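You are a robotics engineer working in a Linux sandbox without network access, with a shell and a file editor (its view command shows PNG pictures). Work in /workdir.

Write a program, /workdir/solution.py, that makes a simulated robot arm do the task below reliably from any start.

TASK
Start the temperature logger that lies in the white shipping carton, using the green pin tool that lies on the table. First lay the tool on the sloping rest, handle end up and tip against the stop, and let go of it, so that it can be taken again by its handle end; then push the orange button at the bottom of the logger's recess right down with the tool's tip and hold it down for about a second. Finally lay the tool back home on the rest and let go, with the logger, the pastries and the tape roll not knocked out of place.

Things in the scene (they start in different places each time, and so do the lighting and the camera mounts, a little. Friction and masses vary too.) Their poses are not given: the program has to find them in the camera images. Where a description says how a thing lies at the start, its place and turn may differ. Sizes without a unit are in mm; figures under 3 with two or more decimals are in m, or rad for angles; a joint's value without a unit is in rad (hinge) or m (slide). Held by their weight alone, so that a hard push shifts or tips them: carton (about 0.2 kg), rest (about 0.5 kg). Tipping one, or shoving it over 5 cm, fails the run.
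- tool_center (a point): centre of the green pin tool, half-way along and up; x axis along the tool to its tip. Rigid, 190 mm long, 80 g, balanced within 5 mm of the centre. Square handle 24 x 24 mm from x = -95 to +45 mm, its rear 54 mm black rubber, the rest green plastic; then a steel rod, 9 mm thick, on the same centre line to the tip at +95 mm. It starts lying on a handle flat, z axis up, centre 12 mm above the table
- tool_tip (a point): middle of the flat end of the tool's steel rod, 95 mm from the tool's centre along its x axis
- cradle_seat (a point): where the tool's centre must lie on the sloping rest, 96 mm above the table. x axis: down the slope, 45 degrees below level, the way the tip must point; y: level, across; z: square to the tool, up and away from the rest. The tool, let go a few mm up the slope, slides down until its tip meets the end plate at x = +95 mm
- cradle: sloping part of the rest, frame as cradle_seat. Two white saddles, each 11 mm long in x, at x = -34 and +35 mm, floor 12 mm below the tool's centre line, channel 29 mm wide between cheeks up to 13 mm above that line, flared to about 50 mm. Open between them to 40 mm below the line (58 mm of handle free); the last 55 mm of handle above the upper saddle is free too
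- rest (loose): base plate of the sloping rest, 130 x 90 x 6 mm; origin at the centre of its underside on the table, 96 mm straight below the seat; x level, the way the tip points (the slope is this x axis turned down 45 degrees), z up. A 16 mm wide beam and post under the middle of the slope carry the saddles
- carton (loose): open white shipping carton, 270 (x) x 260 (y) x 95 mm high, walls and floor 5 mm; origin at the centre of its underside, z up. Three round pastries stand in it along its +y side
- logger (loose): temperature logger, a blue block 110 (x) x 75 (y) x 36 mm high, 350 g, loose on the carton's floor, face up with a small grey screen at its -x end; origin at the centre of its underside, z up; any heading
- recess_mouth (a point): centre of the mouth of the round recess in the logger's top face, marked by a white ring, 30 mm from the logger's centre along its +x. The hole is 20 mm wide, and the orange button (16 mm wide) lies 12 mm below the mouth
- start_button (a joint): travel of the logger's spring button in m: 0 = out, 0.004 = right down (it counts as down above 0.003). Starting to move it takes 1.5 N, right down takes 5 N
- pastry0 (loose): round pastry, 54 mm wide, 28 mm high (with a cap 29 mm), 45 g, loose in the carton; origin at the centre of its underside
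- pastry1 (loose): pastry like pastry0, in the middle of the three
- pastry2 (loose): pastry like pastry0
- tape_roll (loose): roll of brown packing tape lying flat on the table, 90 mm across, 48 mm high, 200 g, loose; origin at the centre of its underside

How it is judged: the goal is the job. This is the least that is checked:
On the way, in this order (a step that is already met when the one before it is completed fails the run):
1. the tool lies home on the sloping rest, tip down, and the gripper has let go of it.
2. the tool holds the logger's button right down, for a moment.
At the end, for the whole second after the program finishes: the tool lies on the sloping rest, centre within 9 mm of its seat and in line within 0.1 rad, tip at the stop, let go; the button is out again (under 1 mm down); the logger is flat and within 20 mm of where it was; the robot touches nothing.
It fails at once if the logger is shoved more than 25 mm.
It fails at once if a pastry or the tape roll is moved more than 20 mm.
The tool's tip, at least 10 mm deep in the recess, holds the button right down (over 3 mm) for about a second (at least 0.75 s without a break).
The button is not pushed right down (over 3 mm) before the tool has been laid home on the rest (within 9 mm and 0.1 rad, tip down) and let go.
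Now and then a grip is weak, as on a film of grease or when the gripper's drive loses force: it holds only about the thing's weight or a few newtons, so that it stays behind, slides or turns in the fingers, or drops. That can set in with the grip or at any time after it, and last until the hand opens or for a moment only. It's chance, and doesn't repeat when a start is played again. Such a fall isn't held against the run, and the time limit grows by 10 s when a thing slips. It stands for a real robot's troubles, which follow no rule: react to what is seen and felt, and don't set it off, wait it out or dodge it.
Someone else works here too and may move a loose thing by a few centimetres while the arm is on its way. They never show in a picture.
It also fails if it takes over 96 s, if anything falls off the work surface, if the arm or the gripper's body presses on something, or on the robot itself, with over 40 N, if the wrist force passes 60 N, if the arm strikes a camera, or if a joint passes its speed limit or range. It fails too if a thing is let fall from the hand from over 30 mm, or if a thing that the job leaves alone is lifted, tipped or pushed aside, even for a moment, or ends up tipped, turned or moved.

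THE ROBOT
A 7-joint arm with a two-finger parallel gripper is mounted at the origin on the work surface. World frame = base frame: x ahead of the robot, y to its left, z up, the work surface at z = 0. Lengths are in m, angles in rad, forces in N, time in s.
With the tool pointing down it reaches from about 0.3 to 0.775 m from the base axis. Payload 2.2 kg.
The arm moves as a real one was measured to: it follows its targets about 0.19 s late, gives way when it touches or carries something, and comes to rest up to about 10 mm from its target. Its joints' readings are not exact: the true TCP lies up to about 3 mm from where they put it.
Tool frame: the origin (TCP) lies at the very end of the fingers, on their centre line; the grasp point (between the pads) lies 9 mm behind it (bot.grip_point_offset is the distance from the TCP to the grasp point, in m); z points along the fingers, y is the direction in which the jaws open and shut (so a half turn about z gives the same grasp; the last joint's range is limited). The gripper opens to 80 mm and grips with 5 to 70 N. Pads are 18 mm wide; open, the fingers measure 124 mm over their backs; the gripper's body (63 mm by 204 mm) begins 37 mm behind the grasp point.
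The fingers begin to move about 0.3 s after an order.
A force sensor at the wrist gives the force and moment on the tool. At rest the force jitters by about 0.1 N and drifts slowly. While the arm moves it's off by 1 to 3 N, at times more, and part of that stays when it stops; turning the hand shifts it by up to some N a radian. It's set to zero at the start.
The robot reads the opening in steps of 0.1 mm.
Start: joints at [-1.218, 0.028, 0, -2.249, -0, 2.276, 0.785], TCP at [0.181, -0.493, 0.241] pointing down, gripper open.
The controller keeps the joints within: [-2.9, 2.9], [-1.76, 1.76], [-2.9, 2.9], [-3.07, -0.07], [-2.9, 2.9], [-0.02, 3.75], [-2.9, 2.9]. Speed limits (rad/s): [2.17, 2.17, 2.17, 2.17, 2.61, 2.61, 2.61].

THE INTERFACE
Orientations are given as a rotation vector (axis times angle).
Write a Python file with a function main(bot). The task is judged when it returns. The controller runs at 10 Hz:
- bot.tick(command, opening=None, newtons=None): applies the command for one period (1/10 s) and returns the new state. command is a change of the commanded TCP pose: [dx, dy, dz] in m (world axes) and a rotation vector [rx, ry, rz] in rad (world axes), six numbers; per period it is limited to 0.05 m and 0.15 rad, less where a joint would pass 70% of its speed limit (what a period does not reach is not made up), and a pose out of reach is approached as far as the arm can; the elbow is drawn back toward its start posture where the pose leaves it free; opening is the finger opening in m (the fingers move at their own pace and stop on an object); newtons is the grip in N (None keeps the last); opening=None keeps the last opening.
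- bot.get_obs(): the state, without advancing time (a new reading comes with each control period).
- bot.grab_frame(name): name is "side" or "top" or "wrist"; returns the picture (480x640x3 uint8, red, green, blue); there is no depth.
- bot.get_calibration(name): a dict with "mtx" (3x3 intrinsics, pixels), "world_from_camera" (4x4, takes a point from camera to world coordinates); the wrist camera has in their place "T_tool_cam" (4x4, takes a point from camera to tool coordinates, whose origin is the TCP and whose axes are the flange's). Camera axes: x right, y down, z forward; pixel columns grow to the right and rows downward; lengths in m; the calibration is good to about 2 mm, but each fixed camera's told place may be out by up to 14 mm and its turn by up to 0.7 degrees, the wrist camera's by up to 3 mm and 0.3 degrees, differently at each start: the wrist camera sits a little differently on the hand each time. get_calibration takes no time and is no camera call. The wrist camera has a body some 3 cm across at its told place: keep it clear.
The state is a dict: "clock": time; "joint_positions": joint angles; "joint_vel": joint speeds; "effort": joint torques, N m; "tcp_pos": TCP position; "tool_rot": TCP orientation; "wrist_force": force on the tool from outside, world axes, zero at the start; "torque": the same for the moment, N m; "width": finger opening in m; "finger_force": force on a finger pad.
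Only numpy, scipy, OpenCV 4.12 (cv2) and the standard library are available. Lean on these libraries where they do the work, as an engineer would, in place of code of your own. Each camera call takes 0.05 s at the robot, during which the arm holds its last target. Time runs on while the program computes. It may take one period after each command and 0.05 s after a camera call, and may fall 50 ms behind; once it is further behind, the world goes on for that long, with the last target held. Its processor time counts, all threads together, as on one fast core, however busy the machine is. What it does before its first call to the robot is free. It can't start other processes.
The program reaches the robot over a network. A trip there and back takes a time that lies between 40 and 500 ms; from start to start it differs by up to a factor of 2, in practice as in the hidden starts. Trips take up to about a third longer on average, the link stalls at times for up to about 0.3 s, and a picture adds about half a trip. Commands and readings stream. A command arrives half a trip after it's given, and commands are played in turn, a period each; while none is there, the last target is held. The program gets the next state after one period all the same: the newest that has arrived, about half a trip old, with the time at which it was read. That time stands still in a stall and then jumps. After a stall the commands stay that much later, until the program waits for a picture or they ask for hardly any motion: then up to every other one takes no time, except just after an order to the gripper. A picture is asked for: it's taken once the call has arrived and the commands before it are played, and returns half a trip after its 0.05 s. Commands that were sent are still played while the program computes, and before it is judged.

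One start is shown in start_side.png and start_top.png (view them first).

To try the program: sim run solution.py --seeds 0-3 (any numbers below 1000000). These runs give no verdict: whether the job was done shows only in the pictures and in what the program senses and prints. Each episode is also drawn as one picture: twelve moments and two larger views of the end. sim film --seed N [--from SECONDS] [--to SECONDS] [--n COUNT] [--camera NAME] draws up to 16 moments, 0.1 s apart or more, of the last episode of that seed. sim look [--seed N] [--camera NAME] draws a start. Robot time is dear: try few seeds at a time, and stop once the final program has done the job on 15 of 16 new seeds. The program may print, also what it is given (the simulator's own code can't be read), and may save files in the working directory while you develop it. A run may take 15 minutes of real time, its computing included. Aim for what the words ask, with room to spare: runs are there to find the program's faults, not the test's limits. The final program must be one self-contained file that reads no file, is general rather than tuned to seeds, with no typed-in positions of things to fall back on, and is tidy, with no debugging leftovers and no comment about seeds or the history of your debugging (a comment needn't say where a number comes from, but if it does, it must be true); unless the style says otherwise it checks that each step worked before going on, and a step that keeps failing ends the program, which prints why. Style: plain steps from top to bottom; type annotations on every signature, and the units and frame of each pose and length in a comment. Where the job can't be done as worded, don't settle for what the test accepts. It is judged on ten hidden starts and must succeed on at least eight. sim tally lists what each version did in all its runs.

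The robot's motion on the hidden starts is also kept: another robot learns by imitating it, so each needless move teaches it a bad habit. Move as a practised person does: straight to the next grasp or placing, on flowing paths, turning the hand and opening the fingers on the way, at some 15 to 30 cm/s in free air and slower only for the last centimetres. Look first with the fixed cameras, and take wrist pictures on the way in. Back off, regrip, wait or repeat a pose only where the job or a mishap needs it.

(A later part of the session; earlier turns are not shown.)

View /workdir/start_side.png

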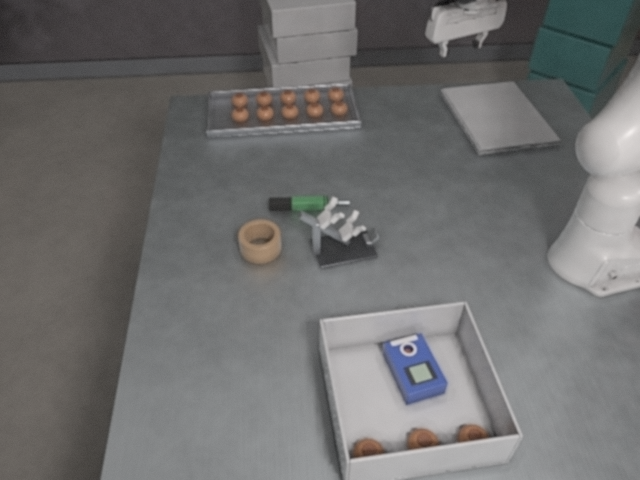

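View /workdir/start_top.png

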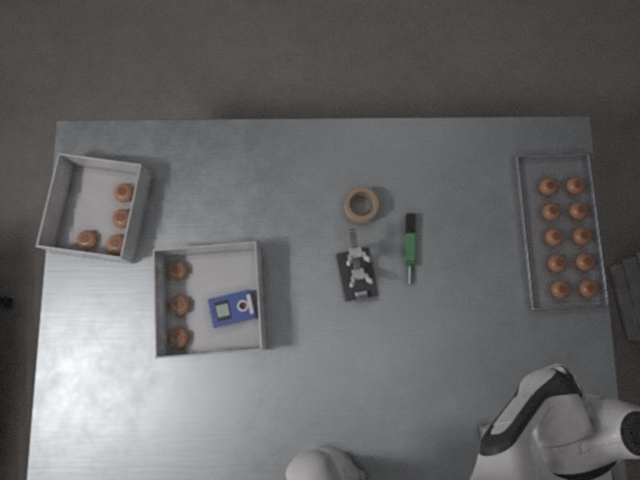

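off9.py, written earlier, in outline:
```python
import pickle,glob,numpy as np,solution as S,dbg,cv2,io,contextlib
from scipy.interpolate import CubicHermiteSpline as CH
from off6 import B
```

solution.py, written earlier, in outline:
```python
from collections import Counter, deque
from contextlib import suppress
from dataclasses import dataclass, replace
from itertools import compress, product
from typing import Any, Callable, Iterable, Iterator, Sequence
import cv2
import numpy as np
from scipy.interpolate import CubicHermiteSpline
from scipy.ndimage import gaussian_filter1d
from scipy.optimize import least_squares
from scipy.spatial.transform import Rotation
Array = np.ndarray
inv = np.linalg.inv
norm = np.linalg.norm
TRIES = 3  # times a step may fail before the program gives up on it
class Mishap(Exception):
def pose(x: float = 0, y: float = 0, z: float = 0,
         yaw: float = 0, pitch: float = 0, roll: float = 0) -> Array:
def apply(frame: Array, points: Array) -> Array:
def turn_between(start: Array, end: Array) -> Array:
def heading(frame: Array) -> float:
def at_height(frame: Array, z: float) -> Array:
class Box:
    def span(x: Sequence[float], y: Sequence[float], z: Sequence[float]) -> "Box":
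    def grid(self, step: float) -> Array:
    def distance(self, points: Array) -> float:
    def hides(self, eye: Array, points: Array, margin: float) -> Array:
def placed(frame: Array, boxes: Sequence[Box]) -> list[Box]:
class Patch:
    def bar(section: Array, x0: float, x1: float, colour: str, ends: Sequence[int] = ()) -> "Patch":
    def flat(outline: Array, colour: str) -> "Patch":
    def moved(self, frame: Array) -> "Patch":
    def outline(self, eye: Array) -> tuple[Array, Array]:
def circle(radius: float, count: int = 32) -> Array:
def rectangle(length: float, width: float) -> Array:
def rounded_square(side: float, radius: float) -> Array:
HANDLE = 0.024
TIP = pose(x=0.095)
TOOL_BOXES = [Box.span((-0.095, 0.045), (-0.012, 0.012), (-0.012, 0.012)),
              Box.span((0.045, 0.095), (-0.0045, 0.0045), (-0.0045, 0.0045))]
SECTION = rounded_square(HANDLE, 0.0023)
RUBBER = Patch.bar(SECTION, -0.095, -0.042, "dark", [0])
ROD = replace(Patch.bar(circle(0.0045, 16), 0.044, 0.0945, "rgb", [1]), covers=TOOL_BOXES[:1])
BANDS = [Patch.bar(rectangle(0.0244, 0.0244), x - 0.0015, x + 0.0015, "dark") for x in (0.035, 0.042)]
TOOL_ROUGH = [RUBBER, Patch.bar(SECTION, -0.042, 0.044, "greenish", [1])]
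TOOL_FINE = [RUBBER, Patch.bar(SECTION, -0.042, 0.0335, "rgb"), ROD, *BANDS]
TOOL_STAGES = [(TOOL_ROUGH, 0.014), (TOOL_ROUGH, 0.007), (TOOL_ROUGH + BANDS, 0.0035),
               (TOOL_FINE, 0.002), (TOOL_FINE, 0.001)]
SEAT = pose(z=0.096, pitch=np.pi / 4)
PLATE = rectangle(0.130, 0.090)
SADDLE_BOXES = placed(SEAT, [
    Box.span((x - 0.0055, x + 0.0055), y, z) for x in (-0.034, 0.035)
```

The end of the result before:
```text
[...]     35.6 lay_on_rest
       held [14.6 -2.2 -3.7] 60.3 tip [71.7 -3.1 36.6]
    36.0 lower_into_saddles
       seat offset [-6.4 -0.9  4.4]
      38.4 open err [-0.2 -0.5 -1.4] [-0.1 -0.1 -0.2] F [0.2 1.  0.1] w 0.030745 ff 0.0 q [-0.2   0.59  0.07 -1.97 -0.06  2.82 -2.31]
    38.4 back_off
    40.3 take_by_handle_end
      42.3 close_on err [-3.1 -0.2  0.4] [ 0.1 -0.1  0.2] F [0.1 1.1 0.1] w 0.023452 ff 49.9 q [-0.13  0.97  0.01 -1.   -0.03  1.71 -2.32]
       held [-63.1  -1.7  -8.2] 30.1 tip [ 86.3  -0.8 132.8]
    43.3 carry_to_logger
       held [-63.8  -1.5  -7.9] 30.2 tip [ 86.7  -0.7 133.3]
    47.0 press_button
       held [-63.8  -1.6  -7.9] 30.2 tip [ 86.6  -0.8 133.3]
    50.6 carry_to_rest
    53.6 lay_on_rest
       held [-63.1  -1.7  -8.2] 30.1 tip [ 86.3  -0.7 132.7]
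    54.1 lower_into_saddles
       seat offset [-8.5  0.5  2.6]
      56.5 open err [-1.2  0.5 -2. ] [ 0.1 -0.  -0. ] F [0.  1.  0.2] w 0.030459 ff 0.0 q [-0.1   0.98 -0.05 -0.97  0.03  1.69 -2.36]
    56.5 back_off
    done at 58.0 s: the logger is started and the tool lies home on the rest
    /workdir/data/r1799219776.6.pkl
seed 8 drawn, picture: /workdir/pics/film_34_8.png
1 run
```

```bash
cd /workdir && cat > off14.py <<'E'
import solution as S,numpy as np
for r in(.35,.45):
    S.JOINT_RANGES[0][2]=-r;S.JOINT_RANGES[1][2]=r;print(r);exec(open('off1.py').read())
E
python off14.py | cut -c1-110
```

View /workdir/pics/film_34_8.png

```text
0.35
[ 0.631 -0.236] 205 [ 0.45  -0.165] 180 [0.542 0.218] [ 0.78  -0.102] grip 0.011 70.0 False [0.034 0.029] True
[ 0.562 -0.311] 98 [ 0.41 -0.07] 195 [0.655 0.2  ] [ 0.74  -0.098] grip 0.012 60.0 False [0.212 0.153] True 0.
[ 0.534 -0.226] 170 [ 0.61  -0.085] 185 [0.526 0.209] [ 0.74  -0.186] grip 0.012 60.0 True [0.011 0.082] True 
[ 0.621 -0.291] 170 [ 0.56 -0.1 ] 175 [0.563 0.156] [ 0.752 -0.166] grip 0.011 70.0 True [0.065 0.031] True 0.
[ 0.544 -0.336] 187 [ 0.575 -0.01 ] 170 [0.536 0.209] [ 0.748 -0.15 ] grip 0.012 60.0 True [0.181 0.12 ] True 
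[ 0.488 -0.398] 186 [ 0.48  -0.055] 165 [0.5   0.261] [ 0.748 -0.19 ] grip 0.012 60.0 True [0.198 0.177] True 
[ 0.49  -0.244] 186 [ 0.485 -0.055] 180 [0.556 0.216] [ 0.704 -0.146] grip 0.012 60.0 True [0.053 0.1  ] True 
[ 0.517 -0.274] 122 [ 0.665 -0.095] 175 [0.523 0.155] [ 0.88  -0.106] grip 0.012 60.0 True [0.088 0.242] True 
[ 0.553 -0.301] 206 [ 0.395 -0.17 ] 165 [0.44  0.237] [ 0.712 -0.11 ] grip 0.012 60.0 False [0.028 0.067] True
[ 0.482 -0.375] 133 [ 0.62 -0.02] 190 [0.631 0.253] [ 0.744 -0.15 ] grip 0.012 60.0 True [0.24  0.193] True 0.
[ 0.551 -0.26 ] 171 [ 0.455 -0.165] 190 [0.562 0.205] [ 0.74 -0.15] grip 0.012 60.0 False [0.02  0.058] True 0
[ 0.375 -0.403] 159 [ 0.535 -0.035] 180 [0.564 0.162] [ 0.7   -0.198] grip 0.012 60.0 True [0.256 0.212] True 
0.45
[ 0.631 -0.236] 205 [ 0.45  -0.165] 180 [0.542 0.218] [ 0.78  -0.102] grip 0.011 70.0 False [0.034 0.029] True
[ 0.562 -0.311] 98 [ 0.41 -0.07] 195 [0.655 0.2  ] [ 0.74  -0.098] grip 0.013 52.0 True [0.189 0.158] True 0.0
[ 0.534 -0.226] 170 [ 0.61  -0.085] 185 [0.526 0.209] [ 0.74  -0.186] grip 0.012 60.0 True [0.011 0.082] True 
[ 0.621 -0.291] 170 [ 0.56 -0.1 ] 175 [0.563 0.156] [ 0.752 -0.166] grip 0.011 70.0 True [0.065 0.031] True 0.
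[ 0.544 -0.336] 187 [ 0.575 -0.01 ] 170 [0.536 0.209] [ 0.748 -0.15 ] grip 0.012 60.0 True [0.181 0.12 ] True 
[ 0.488 -0.398] 186 [ 0.48  -0.055] 165 [0.5   0.261] [ 0.748 -0.19 ] grip 0.012 60.0 True [0.198 0.177] True 
[ 0.49  -0.244] 186 [ 0.485 -0.055] 180 [0.556 0.216] [ 0.704 -0.146] grip 0.012 60.0 True [0.053 0.1  ] True 
[ 0.517 -0.274] 122 [ 0.665 -0.095] 175 [0.523 0.155] [ 0.88  -0.106] grip 0.012 60.0 True [0.088 0.242] True 
[ 0.553 -0.301] 206 [ 0.395 -0.17 ] 165 [0.44  0.237] [ 0.712 -0.11 ] grip 0.012 60.0 True [0.028 0.113] True 
[ 0.482 -0.375] 133 [ 0.62 -0.02] 190 [0.631 0.253] [ 0.744 -0.15 ] grip 0.012 60.0 True [0.24  0.193] True 0.
[ 0.551 -0.26 ] 171 [ 0.455 -0.165] 190 [0.562 0.205] [ 0.74 -0.15] grip 0.012 60.0 False [0.02  0.058] True 0
[ 0.375 -0.403] 159 [ 0.535 -0.035] 180 [0.564 0.162] [ 0.7   -0.198] grip 0.012 60.0 True [0.256 0.212] True
```

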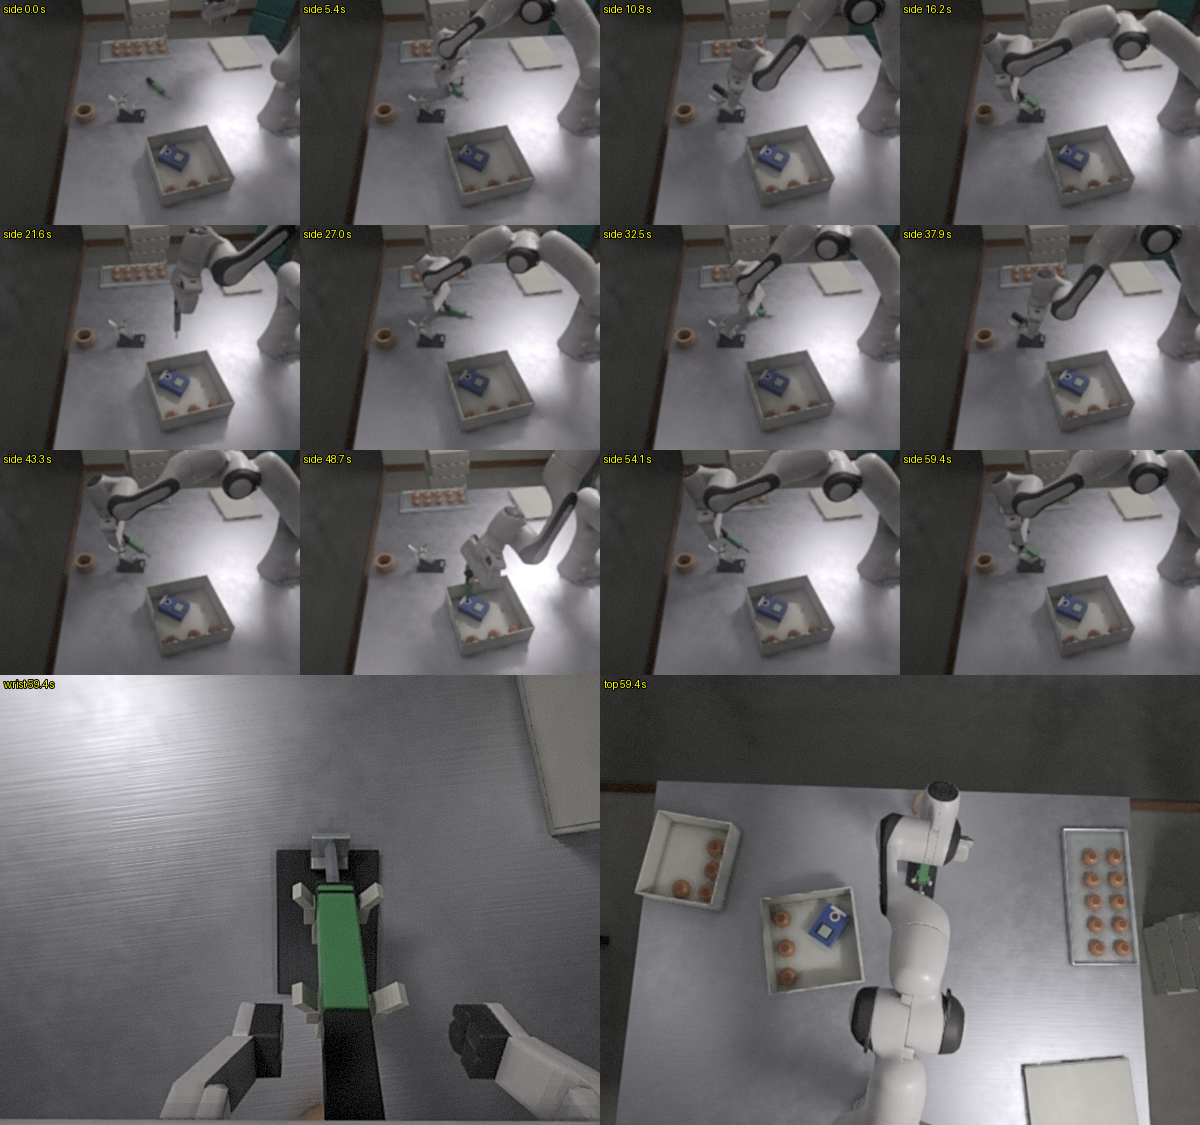

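```bash
cd /workdir && awk 'length>120{print FILENAME": "FNR": "length}' solution.py; python -m pyflakes solution.py 2>&1 | head; python - <<'E'
import ast,re
s=open('solution.py').read();t=ast.parse(s)
for n in ast.walk(t):
    if isinstance(n,ast.FunctionDef):
        if n.returns is None or any(a.annotation is None and a.arg!='self' for a in n.args.args):print('annot',n.name)
        if not ast.get_docstring(n):print('nodoc',n.name,n.lineno)
names=set(re.findall(r'^(?:def|class) (\w+)|^    def (\w+)|^([A-Z_, ]+) =',s,re.M))
for tup in names:
    for n in re.split(r'[, ]+',''.join(tup)):
        if n and len(re.findall(r'\b'+n+r'\b',s))<2:print('unused',n)
for n in 'Counter deque suppress dataclass replace compress product Any Callable Iterable Iterator Sequence'.split():print(n,len(re.findall(r'\b'+n+r'\b',s)),end=' ')
E
sed -n '/^# -* steps/,$p' solution.py
```

```text
solution.py: 228: 121
solution.py: 328: 121
solution.py: 598: 123
solution.py: 656: 122
nodoc main 994
nodoc of 223
nodoc misfit 452
nodoc __init__ 464
nodoc guesses 678
nodoc bumped 802
nodoc depth 914
nodoc room 948
nodoc gaps 395
nodoc misfit 398
unused __init__
unused main
Counter 3 deque 4 suppress 2 dataclass 5 replace 3 compress 2 product 2 Any 3 Callable 4 Iterable 2 Iterator 3 Sequence 27 # --------------------------------------------------------------------------------------- steps

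OPENING = 0.060  # m, on the way to and from the handle
MIDDLE, END = 0.008, -0.070  # m, tool frame: where the pads take the handle, between or above the saddles
STAND_OFF = pose(z=-0.11)  # frame of the grasping hand: the hand while the loose tool is looked at
HOVER = (-0.035, 0.072)  # m, seat frame: x and z of the tool while the rest is looked at
CARRY_HEIGHT = 0.295  # m, world: at this hand height even a dangling tool clears the rest and the carton


def grip(arm: Arm, along: float, above: float, angle: float, camera_ahead: bool = True) -> Array:
    """A hand pose in the tool's frame.

    The pads take the handle at x = `along`, z = `above` (m), the fingers make `angle` (rad) with
    the tool's axis, and the camera is on the side of the tip or of the handle's end.
    """
    return (pose(x=along, z=above, pitch=angle - np.pi / 2) @ pose(yaw=0 if camera_ahead else np.pi)
            @ PALM_DOWN @ pose(z=arm.bot.grip_point_offset))


def end_grip(arm: Arm) -> Array:
    """The grip for pressing (tool frame): slanted so that the wrist camera sees the tip."""
    return grip(arm, END, 0, np.radians(30))


HAND_POINTS = np.vstack([box.grid(0.02) for box in HAND_BOXES])  # m, hand frame
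FINGER_POINTS = np.vstack([box.grid(0.008) for box in finger_boxes(OPENING)])  # m, hand frame


def clearance(scene: Scene, hand: Array) -> float:
    """Gap (m) between the open hand, on its last 5 cm to this pose, and the things around it."""
    body, fingers = (np.vstack([apply(hand @ pose(z=-back), points) for back in (0, 0.025, 0.05)])
                     for points in (HAND_POINTS, FINGER_POINTS))
    around_logger = Box(at_height(scene.mouth, 0), np.array([0.13, 0.13, CARTON_HEIGHT]))
    whole = np.vstack([body, fingers])
    return min(body[:, 2].min(), around_logger.distance(body), *(box.distance(whole) for box in scene.obstacles()))


def choose_grip(arm: Arm, scene: Scene) -> Array:
    """The grip (tool frame) for the loose tool that is clear of things and suits the rest too."""
    options = []
    for along, angles, extra_cost in [(MIDDLE, (52, 60, 70, 80, 90), 0), (END, (30, 45, 60, 75, 90), 3)]:
        for camera_ahead, degrees in product((True, False), angles):
            option = grip(arm, along, 0.005, np.radians(degrees), camera_ahead)
            gap = clearance(scene, scene.tool @ option)
            cost = extra_cost + 2 * (not camera_ahead) + abs(degrees - 62) / 20 + 300 * max(0, 0.02 - gap)
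            if gap > 0.003:
                options.append((cost, option))
    seat = scene.rest @ SEAT
    for _, option in sorted(options, key=lambda entry: entry[0]):
        hands = [seat @ pose(x=HOVER[0], z=HOVER[1]) @ option, seat @ option,
                 scene.tool @ option, scene.tool @ option @ STAND_OFF]
        if all(reachable(hand) for hand in hands):
            return option
    raise Mishap("the tool lies where the hand cannot take it")


def pick_up(arm: Arm, scene: Scene) -> None:
    """Take the loose tool, measuring its pose on the way in."""
    chosen = choose_grip(arm, scene)
    hover = scene.tool @ chosen @ STAND_OFF
    arch = min(0.05, 0.3 * norm(hover[:2, 3] - arm.goal[:2, 3]) + 0.05 * norm(turn_between(arm.goal, hover)))  # m
    arm.move([(pose(z=arch) @ hover, FAST), (hover, NEAR * 1.4)], OPENING)
    scene.tool = measure_loose_tool(arm, arm.look(), scene)

    grasp = scene.tool @ chosen
    if hover[:3, 0] @ grasp[:3, 0] < 0.7:
        raise Mishap("the tool does not lie as it seemed from afar")
    force = arm.force_from_now()
    if not arm.move([(grasp @ pose(z=-0.06), NEAR * 1.3), (grasp @ pose(z=-0.015), NEAR), (grasp, SLOW)],
                    stop=lambda: norm(force()) > 8):
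        raise Mishap("the hand met something on its way to the tool")
    arm.close_on(scene.tool)


def over_seat(arm: Arm, scene: Scene, x: float, z: float) -> Array:
    """Hand pose that holds the tool in line with its seat, its centre at x, z (m, seat frame)."""
    return scene.rest @ SEAT @ pose(x=x, z=z) @ inv(arm.held)


def carry_to_rest(arm: Arm, scene: Scene, way: Sequence[tuple[Array, float]]) -> None:
    """Carry the tool along `way`, in (hand pose, speed in m/s) legs, and on to just above the rest."""
    def bumped() -> bool:  # a tool that has swung down in the fingers would meet the rest
        return norm(arm.state["wrist_force"]) > 8 and norm(arm.hand()[:2, 3] - hover[:2, 3]) < 0.08

    hover = over_seat(arm, scene, *HOVER)
    height = max(way[-1][0][2, 3], hover[2, 3] + 0.015)
    if not arm.move([*way, (at_height(hover, height), FAST), (hover, NEAR * 1.4)], stop=bumped):
        raise Mishap("the tool met something above the rest")


def lower_into_saddles(arm: Arm, scene: Scene) -> bool:
    """Lower the tool between the saddles' cheeks; False if it catches on one.

    It enters well short of the stop, so that the tip cannot land on top of that.
    """
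    seat = scene.rest @ SEAT
    path = arm.path([(over_seat(arm, scene, x, z), speed) for x, z, speed in [
        (-0.014, 0.040, NEAR), (-0.013, 0.026, NEAR * 0.5), (-0.012, 0.010, SLOW * 0.7), (-0.003, 0.001, SLOW)]])
    goal, gap = next(path), np.inf
    free_pushes = deque([arm.state["wrist_force"] @ seat[:3, 2]], maxlen=4)  # N, along the seat's z
    for count in range(45):
        arm.step(goal)
        tool, planned = (inv(seat) @ hand @ arm.held for hand in (arm.hand(), goal))  # seat frame
        last_gap, gap = gap, tool[2, 3]  # m, between the handle and the saddles' floor
        push = arm.state["wrist_force"] @ seat[:3, 2]
        if gap > 0.019 and push - np.mean(free_pushes) < 4:
            free_pushes.append(push)
        elif push - np.mean(free_pushes) > 1.6:
            arm.stop_pushing()
            return gap < 0.007 and last_gap < 0.011  # any higher, it is not the floor that pushes back
        if gap < 0.005:
            return True
        off_line = abs(tool[1, 3]) + 0.035 * abs(tool[1, 0])  # m, sideways, at the worse saddle
        if not (off_line > 0.002 and 0.014 < planned[2, 3] < 0.018 and count < 22):  # enter only when in line
            goal = next(path, goal)
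    return False


def lay_on_rest(arm: Arm, scene: Scene) -> None:
    """From just above the rest, measure it and the tool, lay the tool in and let go."""
    for _ in range(TRIES):
        view = arm.look()
        tool = measure_grip(arm, view, 0.17)
        try:
            scene.rest = measure_rest(arm, view, scene.rest, tool)
        except Mishap as mishap:
            print(f"{mishap}: looking past the handle")
            arm.move([(over_seat(arm, scene, *HOVER) @ pose(y=0.04), NEAR)])
            continue
        if lower_into_saddles(arm, scene):
            arm.open(OPENING)
            return
        print("the tool caught on the rest")
        arm.move([(over_seat(arm, scene, -0.014, 0.04), NEAR)])
    raise Mishap("the tool does not go into the rest")


def back_off(arm: Arm, scene: Scene, height: float) -> None:
    """Lift the open hand off the seated tool, to `height` (m, seat frame) above the handle's end."""
    seat = scene.rest @ SEAT
    clear = pose(*(0.03 * seat[:3, 2])) @ arm.goal
    end = seat @ pose(z=height) @ end_grip(arm)
    legs = [(clear, NEAR), (end, FAST * 0.8)]
    if clear[:3, 0] @ end[:3, 0] < 0:  # the hand has to turn round, which needs room
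        legs[1:1] = [(at_height(clear, 0.19), FAST), (at_height(end, 0.21), FAST)]
    arm.move(legs, OPENING)
    measure_seated_tool(arm, arm.look(), scene)


def check_tool_is_home(scene: Scene) -> None:
    """Raise a mishap unless the tool was last seen home on the rest."""
    if not scene.tool_is_home():
        raise Mishap("the tool does not lie home on the rest")


def take_by_handle_end(arm: Arm, scene: Scene) -> None:
    """From just above the seated tool, take it by the handle's end and lift it out of the saddles."""
    grasp = scene.tool @ end_grip(arm)
    out = scene.tool[:3, 2]
    arm.move([(pose(*(0.012 * out)) @ grasp, NEAR), (grasp, SLOW)])
    arm.close_on(scene.tool)
    arm.move([(pose(*(0.045 * out - 0.006 * scene.tool[:3, 0])) @ grasp, NEAR * 1.3)])
    try:
        measure_grip(arm, arm.look(wait=0), 0.1)
    except Mishap:  # the tip is still in the rest, so the tool can be lowered straight back
        arm.move([(pose(*(0.003 * out)) @ grasp, NEAR * 0.6)])
        arm.open(OPENING)
        raise


def upright(arm: Arm, mouth: Array, height: float) -> Array:
    """Hand pose that holds the tool upright with its tip `height` (m) above the mouth."""
    tip = pose(*mouth[:3, 3]) @ pose(z=height, yaw=bearing(mouth) + np.pi, pitch=np.pi / 2)
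    return tip @ inv(arm.held @ TIP)


def aim_at_recess(arm: Arm, scene: Scene) -> None:
    """Measure the tip and the recess's mouth in one wrist picture."""
    view = arm.look()
    scene.mouth = measure_mouth(arm, view, scene.mouth, measure_grip(arm, view, 0.1))


def carry_to_logger(arm: Arm, scene: Scene) -> None:
    """Carry the tool over the carton, turning it upright, and bring its tip just above the recess."""
    hover = upright(arm, scene.mouth, 0.085)
    hover = pose(*(-0.04 * hover[:2, 3])) @ hover  # a little short of it, so that the camera sees around the ring
    arm.move([(at_height(arm.goal, CARRY_HEIGHT - 0.015), FAST), (hover, FAST)])
    aim_at_recess(arm, scene)
    arm.move([(upright(arm, scene.mouth, 0.06), NEAR * 1.3), (upright(arm, scene.mouth, 0.016), NEAR)])


def press_button(arm: Arm, scene: Scene) -> None:
    """Lower the tip into the recess, push the button right down and hold it for about a second."""
    def depth() -> float:  # m, of the tip below the mouth
        return scene.mouth[2, 3] - (arm.hand() @ arm.held @ TIP)[2, 3]

    for _ in range(TRIES):
        aim_at_recess(arm, scene)
        force = arm.force_from_now()
        arm.move([(upright(arm, scene.mouth, 0.008), SLOW * 0.6), (upright(arm, scene.mouth, -BUTTON_DEPTH), SLOW)],
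                 stop=lambda: force()[2] > 4)
        last_light = arm.state["clock"]  # s: when the force was last too small to hold the button down
        for _ in range(50):
            if force()[2] > 3 and depth() < BUTTON_DEPTH / 2:
                break
            if depth() > BUTTON_DEPTH + 0.02:
                arm.stop_pushing()
                raise Mishap("the tool slides in the fingers instead of pushing the button")
            if force()[2] < 6.5:
                last_light = arm.state["clock"]
            if arm.state["clock"] - last_light > 0.85:
                arm.stop_pushing()
                return
            advance = np.clip((9 - force()[2]) * 0.00035, -0.003, 0.003)  # m
            arm.step(pose(z=-advance) @ arm.goal, trimming=False)
        print("the tip did not get the button down")
        arm.stop_pushing()
        arm.move([(upright(arm, scene.mouth, 0.016), NEAR)])
    raise Mishap("the button cannot be pushed")


def put_down(arm: Arm, scene: Scene) -> None:
    """Lay a badly held tool flat on the table, near where it lay at first and pointing at the robot.

    Its tip is stood on the table and the hand swings down about it with a light grip, so the
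    tool turns flat between the pads whatever its angle in the hand.
    """
    def room(tool: Array) -> float:  # m, around the tool at this pose and the hand on it
        points = apply(tool, np.vstack([box.grid(0.02) for box in TOOL_BOXES]))
        return min(0.03, clearance(scene, tool @ final_grip), *(box.distance(points) for box in scene.obstacles()))

    along = (inv(arm.held) @ pose(z=-arm.bot.grip_point_offset))[0, 3]  # m, tool frame: where the pads are
    camera_ahead = (arm.held[:3, 0] + arm.held[:3, 2])[0] > 0
    final_grip = grip(arm, along, 0.006, np.radians(65), camera_ahead)
    middle = pose(*scene.free_place[:2, 3], HANDLE / 2, bearing(scene.free_place) + np.pi)
    place = max((middle @ pose(x, y) for y in (0, 0.04, -0.04) for x in (0, 0.04, -0.04)), key=room)
    length = TIP[0, 3] - along  # m, from the pads to the tip
    swing = [place @ pose(x=length * (1 - np.cos(angle)), z=0.002 + (length - 0.025) * np.sin(angle)) @ final_grip
             for angle in np.linspace(np.pi / 2, 0, 7)]
    height = CARRY_HEIGHT - 0.165 + length
    arm.move([(at_height(arm.goal, max(arm.goal[2, 3], height)), FAST * 0.7), (at_height(swing[0], height), FAST),
              (pose(z=0.02) @ swing[0], FAST * 0.7)])
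    arm.grip_force = 12.0
    arm.move([(hand, NEAR * 0.8) for hand in swing], trimming=False)
    arm.settle(lambda: arm.hand()[2, 3] < arm.goal[2, 3] + 0.005)


def find_tool(arm: Arm, scene: Scene) -> Array:
    """The pose of the loose tool: seen from where the hand is, or else from above where a fixed camera shows it."""
    with suppress(Mishap):
        return measure_loose_tool(arm, arm.look(), scene)
    try:
        rough = spot_tool(arm.look_fixed("top"), *WORK_AREA)
    except Mishap:
        rough = spot_tool(arm.look_fixed("side"), *WORK_AREA)
    above = pose(*rough[:2, 3], 0.21, bearing(rough) + np.pi * 0.9) @ PALM_DOWN
    arm.move([(at_height(arm.goal, max(arm.goal[2, 3], 0.21)), FAST), (above, FAST)])
    return measure_loose_tool(arm, arm.look(), scene)


def recover(arm: Arm, scene: Scene) -> None:
    """After a mishap: empty the hand, draw it back and find the tool again."""
    if arm.held is not None:
        put_down(arm, scene)
    arm.open(OPENING)
    if arm.goal[2, 3] < 0.19:
        arm.move([(arm.goal @ pose(z=-0.03), NEAR), (arm.goal @ pose(z=-0.1), FAST)])
    scene.tool = find_tool(arm, scene)
    seat = scene.rest @ SEAT
    if norm(scene.tool[:3, 3] - seat[:3, 3]) < 0.025 and scene.tool[:3, 0] @ seat[:3, 0] > np.cos(0.15):
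        back_off(arm, scene, 0.05)


def main(bot: Any) -> None:
    arm = Arm(bot)
    scene, started = None, False
    mishaps: Counter[str] = Counter()
    while True:
        try:
            if scene is None:
                scene = survey(arm)
            else:
                recover(arm, scene)

            if not scene.tool_is_home():
                pick_up(arm, scene)
                carry_to_rest(arm, scene, [(pose(z=0.03) @ arm.goal, NEAR * 1.4),
                                           (at_height(arm.goal, max(arm.goal[2, 3] + 0.08, 0.17)), FAST)])
                lay_on_rest(arm, scene)
                back_off(arm, scene, 0.04)
                check_tool_is_home(scene)

            if not started:
                take_by_handle_end(arm, scene)
                carry_to_logger(arm, scene)
                press_button(arm, scene)
                started = True
                carry_to_rest(arm, scene, [(pose(z=0.025) @ arm.goal, NEAR), (at_height(arm.goal, CARRY_HEIGHT), FAST)])
                lay_on_rest(arm, scene)
                back_off(arm, scene, 0.06)
                check_tool_is_home(scene)

            print(f"done at {arm.state['clock']:.1f} s: the logger is started and the tool lies home on the rest")
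            return
        except Mishap as mishap:
            print(f"mishap at {arm.state['clock']:.1f} s: {mishap}")
            mishaps[str(mishap)] += 1
            if mishaps[str(mishap)] == TRIES:
                print(f"giving up after {TRIES} tries: {mishap}")
                return
```

```bash
cd /workdir && cat > off15.py <<'E'
import pickle,glob,numpy as np,solution as S,dbg,io,contextlib,re
from off9 import view
np.set_printoptions(precision=1,suppress=True,linewidth=200,sign=' ',floatmode='fixed')
keep=[]
for f in sorted(glob.glob('data/r*.pkl')):
    d=pickle.load(open(f,'rb'));P=d['pics'];c=d['cal']['top'];o=io.StringIO()
    class A:look_fixed=staticmethod(lambda n:S.View.of(P[0][1],c['mtx'],c['world_from_camera']))
    with contextlib.redirect_stdout(io.StringIO()):
        sc=S.survey(A);a,v=view(d,P[1]);g=S.choose_grip(a,sc);c0=S.clearance(sc,sc.tool@g);t0=sc.tool;sc.tool=S.measure_loose_tool(a,v,sc);c1=S.clearance(sc,sc.tool@g)
        a2,v2=view(d,P[2])
        try:true=S.measure_rest(a2,v2,sc.rest,a2.hand_in(v2)@S.inv(g))
        except S.Mishap:true=sc.rest
    top=sc.rest;sc.rest=true;c2=S.clearance(sc,sc.tool@g)
    with contextlib.redirect_stdout(o):
        try:r=S.measure_rest(a,v,top,sc.tool);e=(r-true)[:2,3]*1e3
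        except S.Mishap as m:e=m
    print(f[12:-4],'clear top/mixed/true',np.array([c0,c1,c2])*1e3,'tool d',(t0-sc.tool)[:2,3]*1e3,'rest top err',(top-true)[:2,3]*1e3,'wrist err',e,re.findall(r'sup (\S+)',o.getvalue()))
E
python off15.py
```

```text
7792.2 clear top/mixed/true [ 33.5  33.2  33.2] tool d [ 0.7 -1.9] rest top err [-2.2 -4.2] wrist err [ 2.5 -5.1] ['0.5']
8147.7 clear top/mixed/true [ 23.0  19.7  19.7] tool d [-7.6 26.7] rest top err [-14.4  27.6] wrist err the rest is not in sight []
8148.1 clear top/mixed/true [ 30.7  32.4  38.4] tool d [ 18.4 -30.7] rest top err [ 0.2 -8.1] wrist err [ 1.0 -2.6] ['0.78']
8159.5 clear top/mixed/true [ 29.1  25.4  27.6] tool d [ 8.6  5.8] rest top err [ 2.8  2.6] wrist err [-1.4  0.5] ['0.78']
8161.3 clear top/mixed/true [ 11.5  24.3  23.2] tool d [-0.1 13.6] rest top err [ 3.6 -0.6] wrist err the rest is not in sight []
8761.5 clear top/mixed/true [ 29.1  25.0  28.3] tool d [ 8.9  6.8] rest top err [ 4.2  4.2] wrist err [ 2.0 -2.0] ['0.76']
8764.0 clear top/mixed/true [ 30.7  32.8  39.2] tool d [ 18.8 -29.9] rest top err [ 1.8 -7.6] wrist err [ 1.7 -3.3] ['0.84']
8764.4 clear top/mixed/true [ 21.4  20.0  16.0] tool d [ 1.1  5.6] rest top err [-6.2  0.6] wrist err [ 1.5 -3.6] ['0.88']
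8765.1 clear top/mixed/true [ 23.0  20.3  20.3] tool d [-12.2  24.5] rest top err [-13.6  21.2] wrist err the rest cannot be made out ['0.26']
8909.4 clear top/mixed/true [ 33.5  31.9  31.9] tool d [ 2.3  7.9] rest top err [-2.1  1.8] wrist err the rest is not in sight []
8909.6 clear top/mixed/true [ 33.5  32.6  32.6] tool d [-9.5 11.7] rest top err [-9.6  1.5] wrist err the rest is not in sight []
8913.0 clear top/mixed/true [ 33.5  30.0  30.0] tool d [ -4.5 -19.8] rest top err [-0.4 -5.9] wrist err [-2.5 -6.5] ['0.72']
8959.9 clear top/mixed/true [ 23.0  23.3  23.3] tool d [ 4.6  6.1] rest top err [ 0.0  0.0] wrist err [-0.0  0.9] ['0.74']
9545.7 clear top/mixed/true [ 41.2  39.9  39.9] tool d [ 37.6  37.1] rest top err [ 10.9   9.7] wrist err the rest is not in sight []
9546.7 clear top/mixed/true [ 23.0  23.3  23.3] tool d [ 4.4  6.3] rest top err [ 2.0 -2.2] wrist err [ 2.2 -1.4] ['0.76']
9547.3 clear top/mixed/true [ 41.2  39.0  39.0] tool d [  0.6  19.8] rest top err [-10.4  10.8] wrist err the rest is not in sight []
9547.8 clear top/mixed/true [  5.4  16.5   7.2] tool d [-0.3 18.6] rest top err [-0.5 12.3] wrist err [ 5.2 -3.1] ['0.69']
9662.9 clear top/mixed/true [ 41.2  40.3  40.3] tool d [-2.4 19.4] rest top err [-10.4  11.0] wrist err the rest is not in sight []
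9685.0 clear top/mixed/true [ 41.2  39.9  39.9] tool d [ 37.6  37.2] rest top err [ 0.0  0.0] wrist err the rest is not in sight []
9712.2 clear top/mixed/true [  5.4  16.5   7.3] tool d [-0.3 18.6] rest top err [-0.1 12.2] wrist err [ 5.6 -3.2] ['0.69']
9776.6 clear top/mixed/true [ 33.5  30.0  30.0] tool d [ -4.5 -19.8] rest top err [-0.5 -5.8] wrist err [-2.6 -6.4] ['0.72']
numpy/lib/_nanfunctions_impl.py:1406: RuntimeWarning: All-NaN slice encountered
  return _nanquantile_unchecked(
```

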